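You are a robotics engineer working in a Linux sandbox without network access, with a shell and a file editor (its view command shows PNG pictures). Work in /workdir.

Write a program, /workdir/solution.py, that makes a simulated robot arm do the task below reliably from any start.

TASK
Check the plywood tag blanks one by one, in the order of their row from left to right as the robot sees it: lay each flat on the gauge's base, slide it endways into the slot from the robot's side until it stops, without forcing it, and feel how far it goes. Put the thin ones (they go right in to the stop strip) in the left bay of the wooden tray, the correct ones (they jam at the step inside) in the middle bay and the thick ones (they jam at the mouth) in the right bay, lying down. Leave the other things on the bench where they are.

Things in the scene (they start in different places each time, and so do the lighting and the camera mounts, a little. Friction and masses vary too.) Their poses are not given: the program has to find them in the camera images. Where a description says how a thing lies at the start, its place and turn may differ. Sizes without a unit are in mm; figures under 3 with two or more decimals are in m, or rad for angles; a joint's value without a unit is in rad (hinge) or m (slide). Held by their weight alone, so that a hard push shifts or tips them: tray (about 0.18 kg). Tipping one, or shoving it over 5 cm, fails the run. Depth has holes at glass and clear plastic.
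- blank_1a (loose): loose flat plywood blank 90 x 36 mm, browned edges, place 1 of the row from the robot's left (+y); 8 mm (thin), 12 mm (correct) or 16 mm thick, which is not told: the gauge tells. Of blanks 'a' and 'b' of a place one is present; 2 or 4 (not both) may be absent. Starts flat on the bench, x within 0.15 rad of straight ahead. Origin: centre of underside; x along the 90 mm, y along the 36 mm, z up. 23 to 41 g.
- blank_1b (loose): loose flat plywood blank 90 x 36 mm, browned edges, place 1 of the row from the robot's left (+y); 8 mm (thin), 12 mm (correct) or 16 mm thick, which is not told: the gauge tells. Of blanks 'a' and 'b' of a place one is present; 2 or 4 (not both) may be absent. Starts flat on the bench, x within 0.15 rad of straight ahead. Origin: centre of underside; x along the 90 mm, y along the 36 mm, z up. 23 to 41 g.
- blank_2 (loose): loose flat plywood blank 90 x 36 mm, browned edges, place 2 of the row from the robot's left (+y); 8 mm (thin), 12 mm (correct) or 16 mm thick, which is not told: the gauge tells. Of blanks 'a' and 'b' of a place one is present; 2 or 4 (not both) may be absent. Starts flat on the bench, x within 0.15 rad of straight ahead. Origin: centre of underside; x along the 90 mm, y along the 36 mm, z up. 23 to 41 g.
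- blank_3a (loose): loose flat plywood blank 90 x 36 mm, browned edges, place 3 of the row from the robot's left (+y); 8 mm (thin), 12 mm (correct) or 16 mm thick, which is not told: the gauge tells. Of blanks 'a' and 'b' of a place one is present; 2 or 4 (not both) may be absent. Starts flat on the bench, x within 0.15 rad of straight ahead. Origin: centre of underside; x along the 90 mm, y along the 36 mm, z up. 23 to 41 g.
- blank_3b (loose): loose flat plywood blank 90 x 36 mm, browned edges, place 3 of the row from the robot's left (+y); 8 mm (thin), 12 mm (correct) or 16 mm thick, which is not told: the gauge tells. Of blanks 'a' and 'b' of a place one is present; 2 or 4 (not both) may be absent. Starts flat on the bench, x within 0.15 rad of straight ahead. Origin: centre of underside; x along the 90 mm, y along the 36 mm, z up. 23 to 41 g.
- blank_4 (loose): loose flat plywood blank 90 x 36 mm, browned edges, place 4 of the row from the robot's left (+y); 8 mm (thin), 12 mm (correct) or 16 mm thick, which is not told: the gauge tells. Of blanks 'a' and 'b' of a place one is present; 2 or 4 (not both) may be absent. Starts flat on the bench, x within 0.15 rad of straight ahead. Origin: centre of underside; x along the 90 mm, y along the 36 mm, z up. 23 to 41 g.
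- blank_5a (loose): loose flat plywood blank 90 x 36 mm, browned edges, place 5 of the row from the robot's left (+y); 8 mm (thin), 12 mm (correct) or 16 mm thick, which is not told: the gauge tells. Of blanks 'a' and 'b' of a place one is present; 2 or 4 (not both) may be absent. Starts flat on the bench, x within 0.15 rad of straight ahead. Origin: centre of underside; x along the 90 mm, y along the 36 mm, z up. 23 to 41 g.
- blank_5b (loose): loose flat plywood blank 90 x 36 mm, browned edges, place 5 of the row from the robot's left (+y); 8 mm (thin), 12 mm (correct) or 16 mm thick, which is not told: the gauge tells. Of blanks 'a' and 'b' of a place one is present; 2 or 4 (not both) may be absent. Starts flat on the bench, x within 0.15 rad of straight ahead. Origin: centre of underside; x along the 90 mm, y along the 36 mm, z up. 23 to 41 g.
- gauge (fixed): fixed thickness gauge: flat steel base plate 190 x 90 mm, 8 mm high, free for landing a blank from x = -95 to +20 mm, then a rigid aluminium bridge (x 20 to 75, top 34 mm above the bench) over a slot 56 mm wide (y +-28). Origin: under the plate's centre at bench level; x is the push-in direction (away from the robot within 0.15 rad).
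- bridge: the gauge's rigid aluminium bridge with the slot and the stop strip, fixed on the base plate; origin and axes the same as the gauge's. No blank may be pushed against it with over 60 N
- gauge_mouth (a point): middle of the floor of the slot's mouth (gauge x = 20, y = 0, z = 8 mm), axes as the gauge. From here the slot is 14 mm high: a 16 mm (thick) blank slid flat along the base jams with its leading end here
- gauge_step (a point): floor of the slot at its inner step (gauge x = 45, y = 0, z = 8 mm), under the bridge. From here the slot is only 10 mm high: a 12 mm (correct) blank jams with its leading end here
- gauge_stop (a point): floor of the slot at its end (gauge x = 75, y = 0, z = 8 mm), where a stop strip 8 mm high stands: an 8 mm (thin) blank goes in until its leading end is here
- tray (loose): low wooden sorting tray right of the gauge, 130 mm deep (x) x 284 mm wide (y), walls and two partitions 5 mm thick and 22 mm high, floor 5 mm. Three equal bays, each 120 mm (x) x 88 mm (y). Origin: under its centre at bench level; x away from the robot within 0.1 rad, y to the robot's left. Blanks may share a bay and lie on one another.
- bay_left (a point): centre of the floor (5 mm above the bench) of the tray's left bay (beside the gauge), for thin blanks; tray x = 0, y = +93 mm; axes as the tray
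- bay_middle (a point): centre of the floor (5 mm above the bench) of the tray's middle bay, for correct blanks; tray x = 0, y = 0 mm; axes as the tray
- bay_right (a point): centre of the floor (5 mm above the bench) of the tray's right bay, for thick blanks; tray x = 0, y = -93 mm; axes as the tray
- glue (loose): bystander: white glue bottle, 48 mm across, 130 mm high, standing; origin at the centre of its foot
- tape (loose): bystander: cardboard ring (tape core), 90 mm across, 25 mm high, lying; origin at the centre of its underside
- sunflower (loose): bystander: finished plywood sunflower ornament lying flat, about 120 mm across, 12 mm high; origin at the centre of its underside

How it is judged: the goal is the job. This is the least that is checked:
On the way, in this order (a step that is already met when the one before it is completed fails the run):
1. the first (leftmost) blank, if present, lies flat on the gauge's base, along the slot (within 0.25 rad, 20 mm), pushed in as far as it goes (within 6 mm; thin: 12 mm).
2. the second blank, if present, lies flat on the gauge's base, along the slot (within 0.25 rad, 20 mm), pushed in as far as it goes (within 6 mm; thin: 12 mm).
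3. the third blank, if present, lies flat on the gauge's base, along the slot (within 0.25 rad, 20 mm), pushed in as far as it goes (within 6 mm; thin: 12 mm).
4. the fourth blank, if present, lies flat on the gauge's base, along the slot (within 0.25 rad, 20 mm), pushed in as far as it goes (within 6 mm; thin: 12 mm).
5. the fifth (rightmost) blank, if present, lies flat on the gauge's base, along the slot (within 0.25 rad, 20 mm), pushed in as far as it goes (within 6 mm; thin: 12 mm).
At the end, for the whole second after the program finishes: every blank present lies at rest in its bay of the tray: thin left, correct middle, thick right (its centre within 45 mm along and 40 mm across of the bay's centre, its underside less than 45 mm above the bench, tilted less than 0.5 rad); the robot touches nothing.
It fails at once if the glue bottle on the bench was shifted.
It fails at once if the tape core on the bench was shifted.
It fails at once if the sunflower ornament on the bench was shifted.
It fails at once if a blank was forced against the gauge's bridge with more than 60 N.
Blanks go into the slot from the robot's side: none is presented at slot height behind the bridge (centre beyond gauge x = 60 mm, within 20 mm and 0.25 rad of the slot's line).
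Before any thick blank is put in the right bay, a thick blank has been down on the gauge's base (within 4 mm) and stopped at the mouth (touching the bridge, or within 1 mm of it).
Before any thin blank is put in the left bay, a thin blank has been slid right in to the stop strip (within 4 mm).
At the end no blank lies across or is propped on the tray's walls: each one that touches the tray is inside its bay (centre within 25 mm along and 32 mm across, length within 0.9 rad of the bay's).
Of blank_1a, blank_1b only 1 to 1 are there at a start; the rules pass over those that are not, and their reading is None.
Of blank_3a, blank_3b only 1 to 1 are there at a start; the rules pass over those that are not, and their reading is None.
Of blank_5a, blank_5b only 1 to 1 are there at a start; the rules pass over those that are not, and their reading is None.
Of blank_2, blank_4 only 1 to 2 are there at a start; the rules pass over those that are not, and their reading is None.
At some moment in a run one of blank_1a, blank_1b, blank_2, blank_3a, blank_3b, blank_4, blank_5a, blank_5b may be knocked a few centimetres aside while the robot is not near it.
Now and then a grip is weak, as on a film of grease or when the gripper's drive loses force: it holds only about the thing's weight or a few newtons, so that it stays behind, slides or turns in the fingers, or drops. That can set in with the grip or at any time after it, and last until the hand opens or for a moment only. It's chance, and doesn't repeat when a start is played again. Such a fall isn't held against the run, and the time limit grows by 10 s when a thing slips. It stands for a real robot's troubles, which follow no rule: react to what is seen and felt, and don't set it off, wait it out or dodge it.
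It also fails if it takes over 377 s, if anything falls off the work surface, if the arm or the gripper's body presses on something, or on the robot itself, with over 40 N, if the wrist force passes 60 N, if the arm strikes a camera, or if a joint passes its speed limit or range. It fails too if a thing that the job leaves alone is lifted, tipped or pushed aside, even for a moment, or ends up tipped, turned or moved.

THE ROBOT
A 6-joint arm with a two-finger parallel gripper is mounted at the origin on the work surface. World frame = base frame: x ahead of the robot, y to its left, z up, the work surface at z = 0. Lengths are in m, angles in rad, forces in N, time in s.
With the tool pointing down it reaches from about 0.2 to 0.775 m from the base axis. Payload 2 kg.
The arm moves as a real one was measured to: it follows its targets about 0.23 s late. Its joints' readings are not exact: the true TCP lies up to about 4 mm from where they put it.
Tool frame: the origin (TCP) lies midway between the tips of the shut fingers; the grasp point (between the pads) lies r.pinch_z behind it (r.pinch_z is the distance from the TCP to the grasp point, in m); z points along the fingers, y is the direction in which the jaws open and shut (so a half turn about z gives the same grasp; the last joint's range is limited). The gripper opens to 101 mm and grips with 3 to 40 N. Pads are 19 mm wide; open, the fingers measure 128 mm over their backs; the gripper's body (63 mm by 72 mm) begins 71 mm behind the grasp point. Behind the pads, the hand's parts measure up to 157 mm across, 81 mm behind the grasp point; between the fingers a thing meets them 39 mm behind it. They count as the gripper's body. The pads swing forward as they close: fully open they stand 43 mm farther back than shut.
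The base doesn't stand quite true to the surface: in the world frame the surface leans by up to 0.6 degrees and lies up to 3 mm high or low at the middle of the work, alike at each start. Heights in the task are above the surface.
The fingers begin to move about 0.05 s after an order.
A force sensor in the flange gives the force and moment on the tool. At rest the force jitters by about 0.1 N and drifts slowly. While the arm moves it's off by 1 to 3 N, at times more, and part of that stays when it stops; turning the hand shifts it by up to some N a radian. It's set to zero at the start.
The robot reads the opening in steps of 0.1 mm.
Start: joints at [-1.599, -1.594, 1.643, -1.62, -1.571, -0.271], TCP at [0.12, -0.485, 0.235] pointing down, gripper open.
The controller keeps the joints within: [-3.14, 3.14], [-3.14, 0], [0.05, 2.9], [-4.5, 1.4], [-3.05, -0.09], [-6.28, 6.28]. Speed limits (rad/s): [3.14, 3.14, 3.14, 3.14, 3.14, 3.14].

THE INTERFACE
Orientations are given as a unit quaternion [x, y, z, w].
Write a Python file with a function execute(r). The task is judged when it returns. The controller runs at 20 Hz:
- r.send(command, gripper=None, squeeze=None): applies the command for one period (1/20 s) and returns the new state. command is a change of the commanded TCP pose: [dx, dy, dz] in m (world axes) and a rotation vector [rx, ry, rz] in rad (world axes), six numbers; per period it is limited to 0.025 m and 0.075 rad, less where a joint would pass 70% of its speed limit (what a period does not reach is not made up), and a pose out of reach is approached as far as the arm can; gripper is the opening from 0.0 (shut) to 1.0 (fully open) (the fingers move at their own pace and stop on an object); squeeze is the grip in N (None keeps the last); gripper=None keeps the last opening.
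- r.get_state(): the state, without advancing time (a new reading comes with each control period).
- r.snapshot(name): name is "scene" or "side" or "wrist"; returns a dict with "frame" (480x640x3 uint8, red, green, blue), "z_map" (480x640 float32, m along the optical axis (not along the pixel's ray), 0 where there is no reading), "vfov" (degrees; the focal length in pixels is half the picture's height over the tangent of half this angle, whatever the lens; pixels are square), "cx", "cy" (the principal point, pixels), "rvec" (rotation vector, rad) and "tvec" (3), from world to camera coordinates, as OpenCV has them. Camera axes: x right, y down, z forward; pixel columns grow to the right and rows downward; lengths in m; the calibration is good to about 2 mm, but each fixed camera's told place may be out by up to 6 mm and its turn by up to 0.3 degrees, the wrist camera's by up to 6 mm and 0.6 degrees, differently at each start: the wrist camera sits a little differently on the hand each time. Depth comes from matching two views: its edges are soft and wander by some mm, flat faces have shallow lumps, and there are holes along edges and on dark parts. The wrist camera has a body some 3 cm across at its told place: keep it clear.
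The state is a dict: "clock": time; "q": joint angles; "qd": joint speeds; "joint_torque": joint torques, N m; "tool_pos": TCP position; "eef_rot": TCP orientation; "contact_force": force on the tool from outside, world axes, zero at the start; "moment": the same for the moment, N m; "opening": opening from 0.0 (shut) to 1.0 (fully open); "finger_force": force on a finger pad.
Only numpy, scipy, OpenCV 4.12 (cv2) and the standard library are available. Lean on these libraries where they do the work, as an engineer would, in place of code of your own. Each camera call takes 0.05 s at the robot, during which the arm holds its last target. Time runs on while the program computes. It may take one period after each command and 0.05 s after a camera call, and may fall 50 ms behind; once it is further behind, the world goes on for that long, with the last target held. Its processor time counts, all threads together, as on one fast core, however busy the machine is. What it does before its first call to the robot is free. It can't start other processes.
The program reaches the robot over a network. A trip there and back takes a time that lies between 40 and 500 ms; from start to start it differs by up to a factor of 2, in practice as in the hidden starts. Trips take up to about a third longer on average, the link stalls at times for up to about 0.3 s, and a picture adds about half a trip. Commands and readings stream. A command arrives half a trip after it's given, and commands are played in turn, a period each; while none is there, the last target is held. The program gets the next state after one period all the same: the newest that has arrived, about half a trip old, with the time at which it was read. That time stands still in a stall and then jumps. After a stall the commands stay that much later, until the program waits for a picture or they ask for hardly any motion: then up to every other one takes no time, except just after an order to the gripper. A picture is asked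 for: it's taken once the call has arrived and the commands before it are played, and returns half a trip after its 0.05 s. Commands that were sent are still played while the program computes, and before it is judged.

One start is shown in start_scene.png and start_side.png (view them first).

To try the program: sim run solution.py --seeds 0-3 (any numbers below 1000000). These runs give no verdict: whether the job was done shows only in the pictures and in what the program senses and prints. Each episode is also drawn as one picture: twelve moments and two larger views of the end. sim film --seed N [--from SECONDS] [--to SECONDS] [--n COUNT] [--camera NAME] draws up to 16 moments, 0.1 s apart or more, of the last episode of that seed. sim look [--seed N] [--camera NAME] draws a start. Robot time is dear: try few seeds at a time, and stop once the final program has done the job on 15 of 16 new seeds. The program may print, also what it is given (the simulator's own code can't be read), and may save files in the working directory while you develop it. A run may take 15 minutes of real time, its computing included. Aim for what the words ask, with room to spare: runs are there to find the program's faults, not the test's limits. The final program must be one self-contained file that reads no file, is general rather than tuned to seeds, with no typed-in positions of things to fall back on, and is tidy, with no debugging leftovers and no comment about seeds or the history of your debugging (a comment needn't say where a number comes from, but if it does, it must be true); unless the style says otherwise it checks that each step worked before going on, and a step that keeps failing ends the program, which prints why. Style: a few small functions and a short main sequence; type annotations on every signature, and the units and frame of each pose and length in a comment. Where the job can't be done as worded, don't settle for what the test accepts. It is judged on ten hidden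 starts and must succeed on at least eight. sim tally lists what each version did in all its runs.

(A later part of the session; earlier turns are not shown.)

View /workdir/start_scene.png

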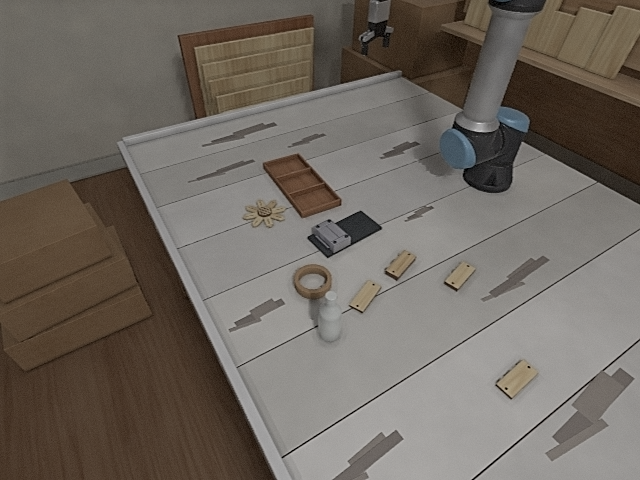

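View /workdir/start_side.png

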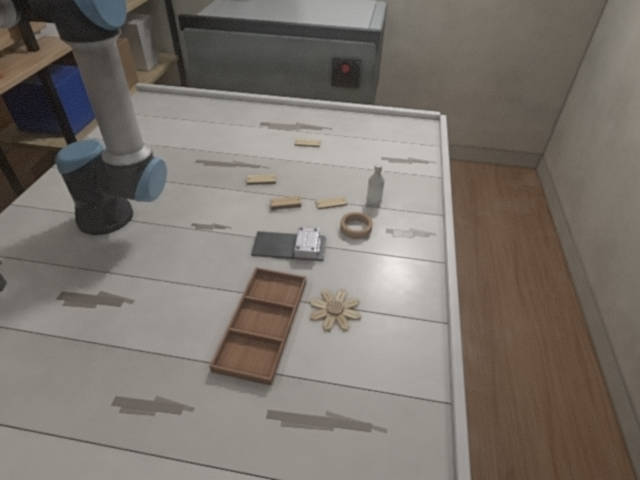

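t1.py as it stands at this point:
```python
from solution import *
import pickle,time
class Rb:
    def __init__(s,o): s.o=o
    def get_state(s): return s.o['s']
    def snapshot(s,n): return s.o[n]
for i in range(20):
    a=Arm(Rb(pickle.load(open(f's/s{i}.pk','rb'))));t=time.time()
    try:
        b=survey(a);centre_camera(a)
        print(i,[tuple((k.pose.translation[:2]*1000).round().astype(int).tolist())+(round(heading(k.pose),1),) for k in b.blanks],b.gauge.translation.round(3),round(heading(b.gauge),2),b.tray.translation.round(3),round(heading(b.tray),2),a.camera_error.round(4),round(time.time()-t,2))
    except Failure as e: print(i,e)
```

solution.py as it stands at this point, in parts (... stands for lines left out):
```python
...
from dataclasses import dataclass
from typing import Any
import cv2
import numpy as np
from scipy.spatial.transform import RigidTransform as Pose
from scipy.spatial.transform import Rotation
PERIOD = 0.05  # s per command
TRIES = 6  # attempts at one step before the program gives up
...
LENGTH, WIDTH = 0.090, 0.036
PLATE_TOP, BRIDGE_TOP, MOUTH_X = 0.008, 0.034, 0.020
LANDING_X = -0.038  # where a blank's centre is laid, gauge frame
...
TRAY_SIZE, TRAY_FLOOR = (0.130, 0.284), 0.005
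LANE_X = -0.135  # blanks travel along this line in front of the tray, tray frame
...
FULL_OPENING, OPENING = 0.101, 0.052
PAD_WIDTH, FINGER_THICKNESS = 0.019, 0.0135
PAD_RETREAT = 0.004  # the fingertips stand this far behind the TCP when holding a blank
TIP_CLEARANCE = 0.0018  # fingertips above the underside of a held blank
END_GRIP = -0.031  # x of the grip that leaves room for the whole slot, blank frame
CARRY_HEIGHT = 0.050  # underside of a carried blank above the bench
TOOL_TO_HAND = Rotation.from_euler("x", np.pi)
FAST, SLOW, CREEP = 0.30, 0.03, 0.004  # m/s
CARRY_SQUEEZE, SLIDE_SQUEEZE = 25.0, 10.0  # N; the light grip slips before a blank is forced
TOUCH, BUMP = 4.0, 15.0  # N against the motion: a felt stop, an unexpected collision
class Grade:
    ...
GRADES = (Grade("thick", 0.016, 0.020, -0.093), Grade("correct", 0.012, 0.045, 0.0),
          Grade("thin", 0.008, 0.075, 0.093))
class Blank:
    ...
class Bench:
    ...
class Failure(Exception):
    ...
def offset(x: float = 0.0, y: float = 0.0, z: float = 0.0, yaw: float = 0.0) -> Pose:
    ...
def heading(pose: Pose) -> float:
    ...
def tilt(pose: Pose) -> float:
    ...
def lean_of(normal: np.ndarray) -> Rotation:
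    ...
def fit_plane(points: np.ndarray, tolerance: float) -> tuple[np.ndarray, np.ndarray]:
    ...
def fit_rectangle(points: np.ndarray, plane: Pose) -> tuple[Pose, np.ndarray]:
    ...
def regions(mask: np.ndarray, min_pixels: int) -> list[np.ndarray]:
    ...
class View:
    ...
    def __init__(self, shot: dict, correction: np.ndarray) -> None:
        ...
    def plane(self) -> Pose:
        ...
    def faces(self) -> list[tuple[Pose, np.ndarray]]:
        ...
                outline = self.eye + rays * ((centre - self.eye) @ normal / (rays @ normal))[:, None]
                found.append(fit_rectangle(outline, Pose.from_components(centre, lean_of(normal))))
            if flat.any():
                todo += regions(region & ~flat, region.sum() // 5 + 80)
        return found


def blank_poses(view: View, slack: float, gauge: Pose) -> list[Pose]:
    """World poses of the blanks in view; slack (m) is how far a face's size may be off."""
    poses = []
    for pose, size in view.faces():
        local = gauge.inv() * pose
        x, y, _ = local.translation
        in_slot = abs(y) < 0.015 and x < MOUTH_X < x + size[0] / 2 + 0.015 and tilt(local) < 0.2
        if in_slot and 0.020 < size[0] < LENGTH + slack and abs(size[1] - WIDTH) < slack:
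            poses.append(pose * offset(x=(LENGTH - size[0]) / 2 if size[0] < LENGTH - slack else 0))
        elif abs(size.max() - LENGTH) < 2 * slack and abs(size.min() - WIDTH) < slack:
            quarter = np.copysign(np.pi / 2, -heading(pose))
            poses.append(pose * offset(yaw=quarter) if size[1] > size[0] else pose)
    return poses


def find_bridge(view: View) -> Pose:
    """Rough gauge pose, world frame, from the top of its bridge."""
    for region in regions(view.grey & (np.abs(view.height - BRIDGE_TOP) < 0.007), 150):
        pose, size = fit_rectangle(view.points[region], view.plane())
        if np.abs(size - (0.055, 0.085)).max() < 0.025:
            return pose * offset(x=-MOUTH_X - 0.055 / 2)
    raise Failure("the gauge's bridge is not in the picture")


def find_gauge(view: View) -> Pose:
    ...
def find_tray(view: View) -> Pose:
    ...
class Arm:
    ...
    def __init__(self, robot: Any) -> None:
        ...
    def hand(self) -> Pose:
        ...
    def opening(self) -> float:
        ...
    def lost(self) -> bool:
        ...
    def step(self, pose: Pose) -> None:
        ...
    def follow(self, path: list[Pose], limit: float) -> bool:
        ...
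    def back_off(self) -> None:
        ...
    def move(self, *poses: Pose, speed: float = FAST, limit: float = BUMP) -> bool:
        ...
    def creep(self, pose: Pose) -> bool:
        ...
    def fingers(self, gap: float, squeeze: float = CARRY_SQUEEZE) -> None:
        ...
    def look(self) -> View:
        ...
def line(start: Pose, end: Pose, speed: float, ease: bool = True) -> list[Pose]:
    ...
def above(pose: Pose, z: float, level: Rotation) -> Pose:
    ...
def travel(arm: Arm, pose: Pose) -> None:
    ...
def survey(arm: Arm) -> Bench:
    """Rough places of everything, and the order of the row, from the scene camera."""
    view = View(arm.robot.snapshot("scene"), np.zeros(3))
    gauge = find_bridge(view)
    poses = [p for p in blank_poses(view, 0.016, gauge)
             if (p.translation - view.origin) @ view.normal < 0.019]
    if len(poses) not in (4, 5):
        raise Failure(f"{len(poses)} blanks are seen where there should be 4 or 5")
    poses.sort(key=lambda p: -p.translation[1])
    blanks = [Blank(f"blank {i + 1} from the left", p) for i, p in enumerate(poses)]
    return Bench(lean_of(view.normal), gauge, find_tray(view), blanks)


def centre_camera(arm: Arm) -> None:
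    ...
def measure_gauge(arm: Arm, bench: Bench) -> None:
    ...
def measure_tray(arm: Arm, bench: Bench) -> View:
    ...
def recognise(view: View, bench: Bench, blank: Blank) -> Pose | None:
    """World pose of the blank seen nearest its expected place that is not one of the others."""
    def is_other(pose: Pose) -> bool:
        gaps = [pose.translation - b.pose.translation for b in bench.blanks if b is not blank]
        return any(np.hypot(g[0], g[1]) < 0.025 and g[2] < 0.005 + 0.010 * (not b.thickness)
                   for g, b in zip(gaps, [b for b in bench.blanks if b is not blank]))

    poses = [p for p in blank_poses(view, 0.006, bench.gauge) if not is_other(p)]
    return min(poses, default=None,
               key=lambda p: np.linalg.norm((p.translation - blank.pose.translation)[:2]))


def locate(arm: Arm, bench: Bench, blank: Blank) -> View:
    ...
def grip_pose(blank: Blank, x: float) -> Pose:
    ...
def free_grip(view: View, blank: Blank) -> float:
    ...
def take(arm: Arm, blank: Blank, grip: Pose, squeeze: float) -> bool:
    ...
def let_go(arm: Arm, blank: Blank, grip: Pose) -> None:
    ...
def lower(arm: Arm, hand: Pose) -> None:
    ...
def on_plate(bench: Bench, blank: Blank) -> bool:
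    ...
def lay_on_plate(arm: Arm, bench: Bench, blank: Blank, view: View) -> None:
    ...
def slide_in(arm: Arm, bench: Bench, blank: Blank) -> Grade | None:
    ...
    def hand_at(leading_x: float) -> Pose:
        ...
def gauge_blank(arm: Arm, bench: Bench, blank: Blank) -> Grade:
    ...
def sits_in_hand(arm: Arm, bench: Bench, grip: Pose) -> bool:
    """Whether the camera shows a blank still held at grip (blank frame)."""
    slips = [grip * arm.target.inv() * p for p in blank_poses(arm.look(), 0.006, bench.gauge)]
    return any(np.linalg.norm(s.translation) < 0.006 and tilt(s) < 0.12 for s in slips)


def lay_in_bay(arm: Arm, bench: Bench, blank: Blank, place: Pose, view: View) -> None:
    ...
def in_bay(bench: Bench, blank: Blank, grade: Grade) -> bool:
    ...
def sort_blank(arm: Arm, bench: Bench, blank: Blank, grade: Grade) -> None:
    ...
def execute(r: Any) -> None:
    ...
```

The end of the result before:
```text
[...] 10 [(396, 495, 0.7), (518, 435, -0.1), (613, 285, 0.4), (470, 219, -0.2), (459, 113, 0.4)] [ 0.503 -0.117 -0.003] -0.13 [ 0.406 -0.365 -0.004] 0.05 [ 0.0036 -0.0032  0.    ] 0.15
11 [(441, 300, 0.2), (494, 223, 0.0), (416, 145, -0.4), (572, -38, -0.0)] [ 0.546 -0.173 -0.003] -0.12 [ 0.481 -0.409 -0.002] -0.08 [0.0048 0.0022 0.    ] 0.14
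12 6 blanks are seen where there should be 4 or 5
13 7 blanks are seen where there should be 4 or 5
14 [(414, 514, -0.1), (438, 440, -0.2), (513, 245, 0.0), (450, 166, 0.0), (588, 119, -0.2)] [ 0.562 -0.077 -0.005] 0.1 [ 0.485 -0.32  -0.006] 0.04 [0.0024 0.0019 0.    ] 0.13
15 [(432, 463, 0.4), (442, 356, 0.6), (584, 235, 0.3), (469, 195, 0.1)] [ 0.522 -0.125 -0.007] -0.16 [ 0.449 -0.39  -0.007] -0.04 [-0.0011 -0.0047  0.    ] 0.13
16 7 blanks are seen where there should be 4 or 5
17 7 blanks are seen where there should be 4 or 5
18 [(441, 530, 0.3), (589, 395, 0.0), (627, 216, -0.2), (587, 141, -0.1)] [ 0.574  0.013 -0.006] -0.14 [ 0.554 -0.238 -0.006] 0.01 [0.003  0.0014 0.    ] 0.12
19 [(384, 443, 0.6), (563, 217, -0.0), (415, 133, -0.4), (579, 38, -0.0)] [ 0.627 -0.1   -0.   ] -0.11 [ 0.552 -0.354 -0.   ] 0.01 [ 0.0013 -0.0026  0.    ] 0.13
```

```bash
cd /workdir; python3 - <<'E'
s=open('solution.py').read()
a=s.index('    gauge = find_bridge(view)\n    poses');b=s.index('    if len(poses) not in')
s=s[:a]+'''    poses = []
    for region in regions(view.plywood & (view.height < 0.025), 80):
        pose, size = fit_rectangle(view.points[region], view.plane())
        top = np.median(view.height[region])
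        if 0.004 < top < 0.019 and 0.050 < size[0] < 0.115 and 0.020 < size[1] < 0.055:
            poses.append(pose * offset(z=top))
'''+s[b:]
s=s.replace("lean_of(view.normal), gauge, find_tray","lean_of(view.normal), find_bridge(view), find_tray")
s=s.replace("0.050 < size[0] < 0.115 and 0.020 < size[1] < 0.055:\n            poses.append(pose * offset(z=top))","0.050 < size.max() < 0.115 and 0.020 < size.min() < 0.055:\n            poses.append(lengthwise(pose, size) * offset(z=top))")
a=s.index('def blank_poses');b=s.index('def find_bridge')
s=s[:a]+'''def lengthwise(pose: Pose, size: np.ndarray) -> Pose:
    """A rectangle's pose (world frame) with x along its longer side, away from the robot."""
    return pose * offset(yaw=np.copysign(np.pi / 2, -heading(pose))) if size[1] > size[0] else pose


def blank_poses(view: View, gauge: Pose) -> list[Pose]:
    """World poses of the blanks in a close view; one in the slot is placed by its rear end."""
    poses = []
    for pose, size in view.faces():
        local = gauge.inv() * pose
        x, y, _ = local.translation
        in_slot = abs(y) < 0.015 and x < MOUTH_X < x + size[0] / 2 + 0.015 and tilt(local) < 0.2
        if in_slot and 0.020 < size[0] < LENGTH - 0.004 and abs(size[1] - WIDTH) < 0.006:
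            poses.append(pose * offset(x=(LENGTH - size[0]) / 2))
        elif abs(size.max() - LENGTH) < 0.010 and abs(size.min() - WIDTH) < 0.006:
            poses.append(lengthwise(pose, size))
    return poses


'''+s[b:]
s=s.replace(", 0.006, bench.gauge)",", bench.gauge)")
a=s.index('    def is_other');b=s.index('    return min(poses, default')
s=s[:a]+'''    def is_at(other: Blank, pose: Pose) -> bool:
        dx, dy, dz = pose.translation - other.pose.translation
        return np.hypot(dx, dy) < 0.025 and dz < (0.005 if other.thickness else 0.015)

    poses = [p for p in blank_poses(view, bench.gauge)
             if not any(is_at(b, p) for b in bench.blanks if b is not blank)]
'''+s[b:]
open('solution.py','w').write(s)
E
python3 t1.py
cat > wrap.txt <<'E'

import pickle as _pk, traceback as _tb
_execute = execute
class _Proxy:
    def __init__(s, r): s.r=r; s.log=[]; s.shots=[]; s.pinch_z=r.pinch_z
    def get_state(s): return s.r.get_state()
    def send(s, c, gripper=None, squeeze=None):
        st=s.r.send(c, gripper=gripper, squeeze=squeeze); s.log.append((np.array(c),gripper,squeeze,st)); return st
    def snapshot(s,n):
        p=s.r.snapshot(n); s.shots.append((n,p,s.r.get_state())); return p
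def execute(r):
    global print
    import builtins
    print=lambda *a: builtins.print('%.1f'%r.get_state()['clock'],*a)
    p=_Proxy(r)
    try: _execute(p)
    except Exception: builtins.print(_tb.format_exc())
    n=int(abs(p.shots[0][1]['tvec'][0])*1e7); builtins.print('ID',n)
    _pk.dump((p.log,p.shots),open('d/%d.pk'%n,'wb'))
E
cat > go.sh <<'E'
cat solution.py wrap.txt > dev.py; sim run dev.py --seeds $1 | tee out.txt
awk '/^seed .*: /{s=$2; gsub(":","",s)} /ID /{system("mv d/"$2".pk d/r"s".pk")}' out.txt
E
time bash go.sh 1
```

```text
0 7 blanks are seen where there should be 4 or 5
1 [(430, 480, -0.1), (418, 366, 0.5), (565, 319, -0.0), (452, -47, -0.0)] [ 0.493 -0.142 -0.005] 0.13 [ 0.412 -0.4   -0.005] -0.02 [ 0.0022 -0.0036  0.    ] 0.11
2 6 blanks are seen where there should be 4 or 5
3 [(610, 338, 0.1), (448, 301, 0.2), (531, 245, 0.4), (411, 187, 0.3), (747, 116, -0.1)] [ 0.527  0.014 -0.005] 0.02 [ 0.459 -0.231 -0.004] -0.07 [-0.0005  0.0007  0.    ] 0.1
4 7 blanks are seen where there should be 4 or 5
5 [(454, 533, 0.0), (594, 314, -0.4), (578, 154, -0.1), (412, 73, -0.2)] [ 0.534 -0.099  0.002] -0.11 [ 0.412 -0.36   0.004] -0.12 [-0.0037  0.0019  0.    ] 0.11
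6 [(369, 352, 0.2), (446, 261, 0.0), (633, 227, 0.3), (518, 188, 0.5), (779, -193, -1.4)] [ 0.603  0.008 -0.001] -0.0 [ 0.574 -0.231 -0.   ] -0.03 [-0.0002  0.0025  0.    ] 0.1
7 [(395, 403, -0.1), (446, 150, 0.3), (578, 78, -0.5), (414, 37, -0.4)] [ 0.611 -0.033  0.   ] -0.05 [ 0.521 -0.278  0.   ] 0.06 [ 0.0001 -0.0011  0.    ] 0.09
8 6 blanks are seen where there should be 4 or 5
9 [(476, 446, -0.1), (595, 392, -0.2), (456, 355, -0.1), (488, 276, 0.3), (598, 178, -0.1)] [ 0.491  0.027 -0.003] 0.07 [ 0.42  -0.207 -0.003] 0.08 [-0.0001  0.0029  0.    ] 0.1
10 6 blanks are seen where there should be 4 or 5
11 [(438, 296, 0.2), (492, 218, 0.0), (414, 142, -0.5), (761, 117, 0.7), (571, -39, 0.1)] [ 0.546 -0.173 -0.003] -0.12 [ 0.481 -0.409 -0.002] -0.08 [0.0048 0.0022 0.    ] 0.09
12 7 blanks are seen where there should be 4 or 5
13 [(500, 340, 0.1), (636, 220, -0.1), (459, 173, 0.1), (650, 111, -0.2), (425, 28, 0.2)] [ 0.588 -0.09  -0.001] -0.08 [ 0.462 -0.338 -0.002] -0.1 [-0.0002  0.0033  0.    ] 0.09
14 6 blanks are seen where there should be 4 or 5
15 [(430, 462, 0.4), (436, 352, 0.6), (583, 233, 0.3), (467, 192, 0.1)] [ 0.522 -0.125 -0.007] -0.16 [ 0.449 -0.39  -0.007] -0.04 [-0.0011 -0.0047  0.    ] 0.1
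16 6 blanks are seen where there should be 4 or 5
17 [(475, 492, 0.1), (521, 300, 0.0), (573, 226, 0.0), (497, 153, 0.2), (510, 7, -0.4)] [ 0.498 -0.129 -0.001] -0.06 [ 0.385 -0.374 -0.001] 0.03 [-0.0037 -0.0005  0.    ] 0.09
18 [(441, 529, 0.3), (584, 391, 0.0), (625, 211, -0.2), (585, 133, -0.1)] [ 0.574  0.013 -0.006] -0.14 [ 0.554 -0.238 -0.006] 0.01 [0.003  0.0014 0.    ] 0.1
19 3 blanks are seen where there should be 4 or 5
seed 1: ran (62.88 s, 0.94 s of it while the program computed)
  peaks (forces smoothed over 0.04 s; joint_speed as a share of its limit): {'wrist_N': 35.49, 'joint_speed': 0.26}
  printed:
    61.5 Stopped: blank 1 from the left cannot be found
    ID 5037067
seed 1 drawn, picture: /workdir/pics/film_46_1.png
1 run

real	0m40.200s
user	0m0.033s
sys	0m0.009s
```

```bash
cd /workdir; cat > vm.py <<'E'
from solution import *
import pickle,sys
def masks(p):
    v=View(p,np.zeros(3));im=p['frame'][...,::-1].copy();m=np.zeros_like(im);m[v.grey]=60;m[v.plywood]=(0,255,255);m[v.brown]=(0,0,200)
    return im,m,v
if __name__=='__main__':
  if sys.argv[1]=='scene':
    ims=[]
    for i in (0,3,4,6,8,11,12,19):
        im,m,v=masks(pickle.load(open(f's/s{i}.pk','rb'))['scene']);ims.append(cv2.resize(np.hstack([im[110:400,170:600],m[110:400,170:600]]),None,fx=1.1,fy=1.1))
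    cv2.imwrite('m.png',np.vstack([np.hstack(ims[i:i+2]) for i in range(0,8,2)]))
  else:
    log,shots=pickle.load(open(f'd/r{sys.argv[1]}.pk','rb'));ims=[]
    print([(i,round(s[2]['clock'],1)) for i,s in enumerate(shots)])
    for i in map(int,sys.argv[2:]):
        im,m,v=masks(shots[i][1]);cv2.putText(im,'%d t=%.1f'%(i,shots[i][2]['clock']),(5,470),0,.8,(0,0,255),2);ims.append(cv2.resize(np.hstack([im,m]),None,fx=.75,fy=.75))
        print(i,[((p.translation*1e3).round(1).tolist(),round(heading(p),2),round(tilt(p),3),(s*1e3).round(1).tolist()) for p,s in v.faces()])
    if len(ims)%2: ims.append(ims[0]*0)
    cv2.imwrite('m2.png',np.vstack([np.hstack(ims[i:i+2]) for i in range(0,len(ims),2)]))
E
python3 vm.py scene; python3 vm.py 1 2 3 4 5 6 7 8 9
```

View /workdir/m.png

View /workdir/m2.png

```text
[(0, 0.2), (1, 0.5), (2, 4.9), (3, 16.1), (4, 22.2), (5, 34.4), (6, 51.6), (7, 53.6), (8, 55.5), (9, 57.5), (10, 59.5), (11, 61.4)]
2 [([476.3, -340.7, 16.6], 1.19, 1.533, [13.5, 37.6]), ([476.8, -305.7, 14.5], 1.4, 1.558, [17.8, 48.1]), ([477.6, -265.6, 17.5], -1.57, 1.569, [21.8, 44.7]), ([451.3, -38.5, 12.5], -0.03, 0.011, [89.7, 35.5])]
3 []
4 [([429.4, 489.6, 5.5], -0.1, 0.009, [89.2, 35.8]), ([423.5, 377.7, 13.3], 0.45, 0.007, [91.1, 36.1])]
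5 [([477.5, -265.9, 16.9], 1.53, 1.56, [13.0, 33.1]), ([453.9, -140.6, 16.8], 0.13, 0.008, [89.4, 36.1]), ([451.3, -38.6, 12.4], -0.03, 0.008, [89.8, 35.4])]
6 [([485.8, -136.6, 16.9], 0.12, 0.023, [18.2, 34.9]), ([452.2, -38.1, 12.2], -0.03, 0.009, [90.5, 35.4])]
7 [([476.2, -345.4, 11.4], 0.63, 1.561, [21.6, 187.7]), ([491.2, -136.0, 17.3], 0.12, 0.008, [29.3, 35.5]), ([451.7, -38.5, 12.4], -0.02, 0.014, [90.3, 35.8])]
8 [([485.9, -136.5, 16.8], 0.12, 0.04, [17.6, 35.0]), ([452.2, -38.2, 12.1], -0.03, 0.009, [90.7, 35.4])]
9 [([476.2, -346.3, 11.5], 1.5, 1.57, [21.1, 187.7]), ([492.3, -136.3, 17.2], 0.12, 0.017, [30.1, 34.7]), ([451.6, -38.4, 12.5], -0.03, 0.012, [89.8, 35.6])]
```

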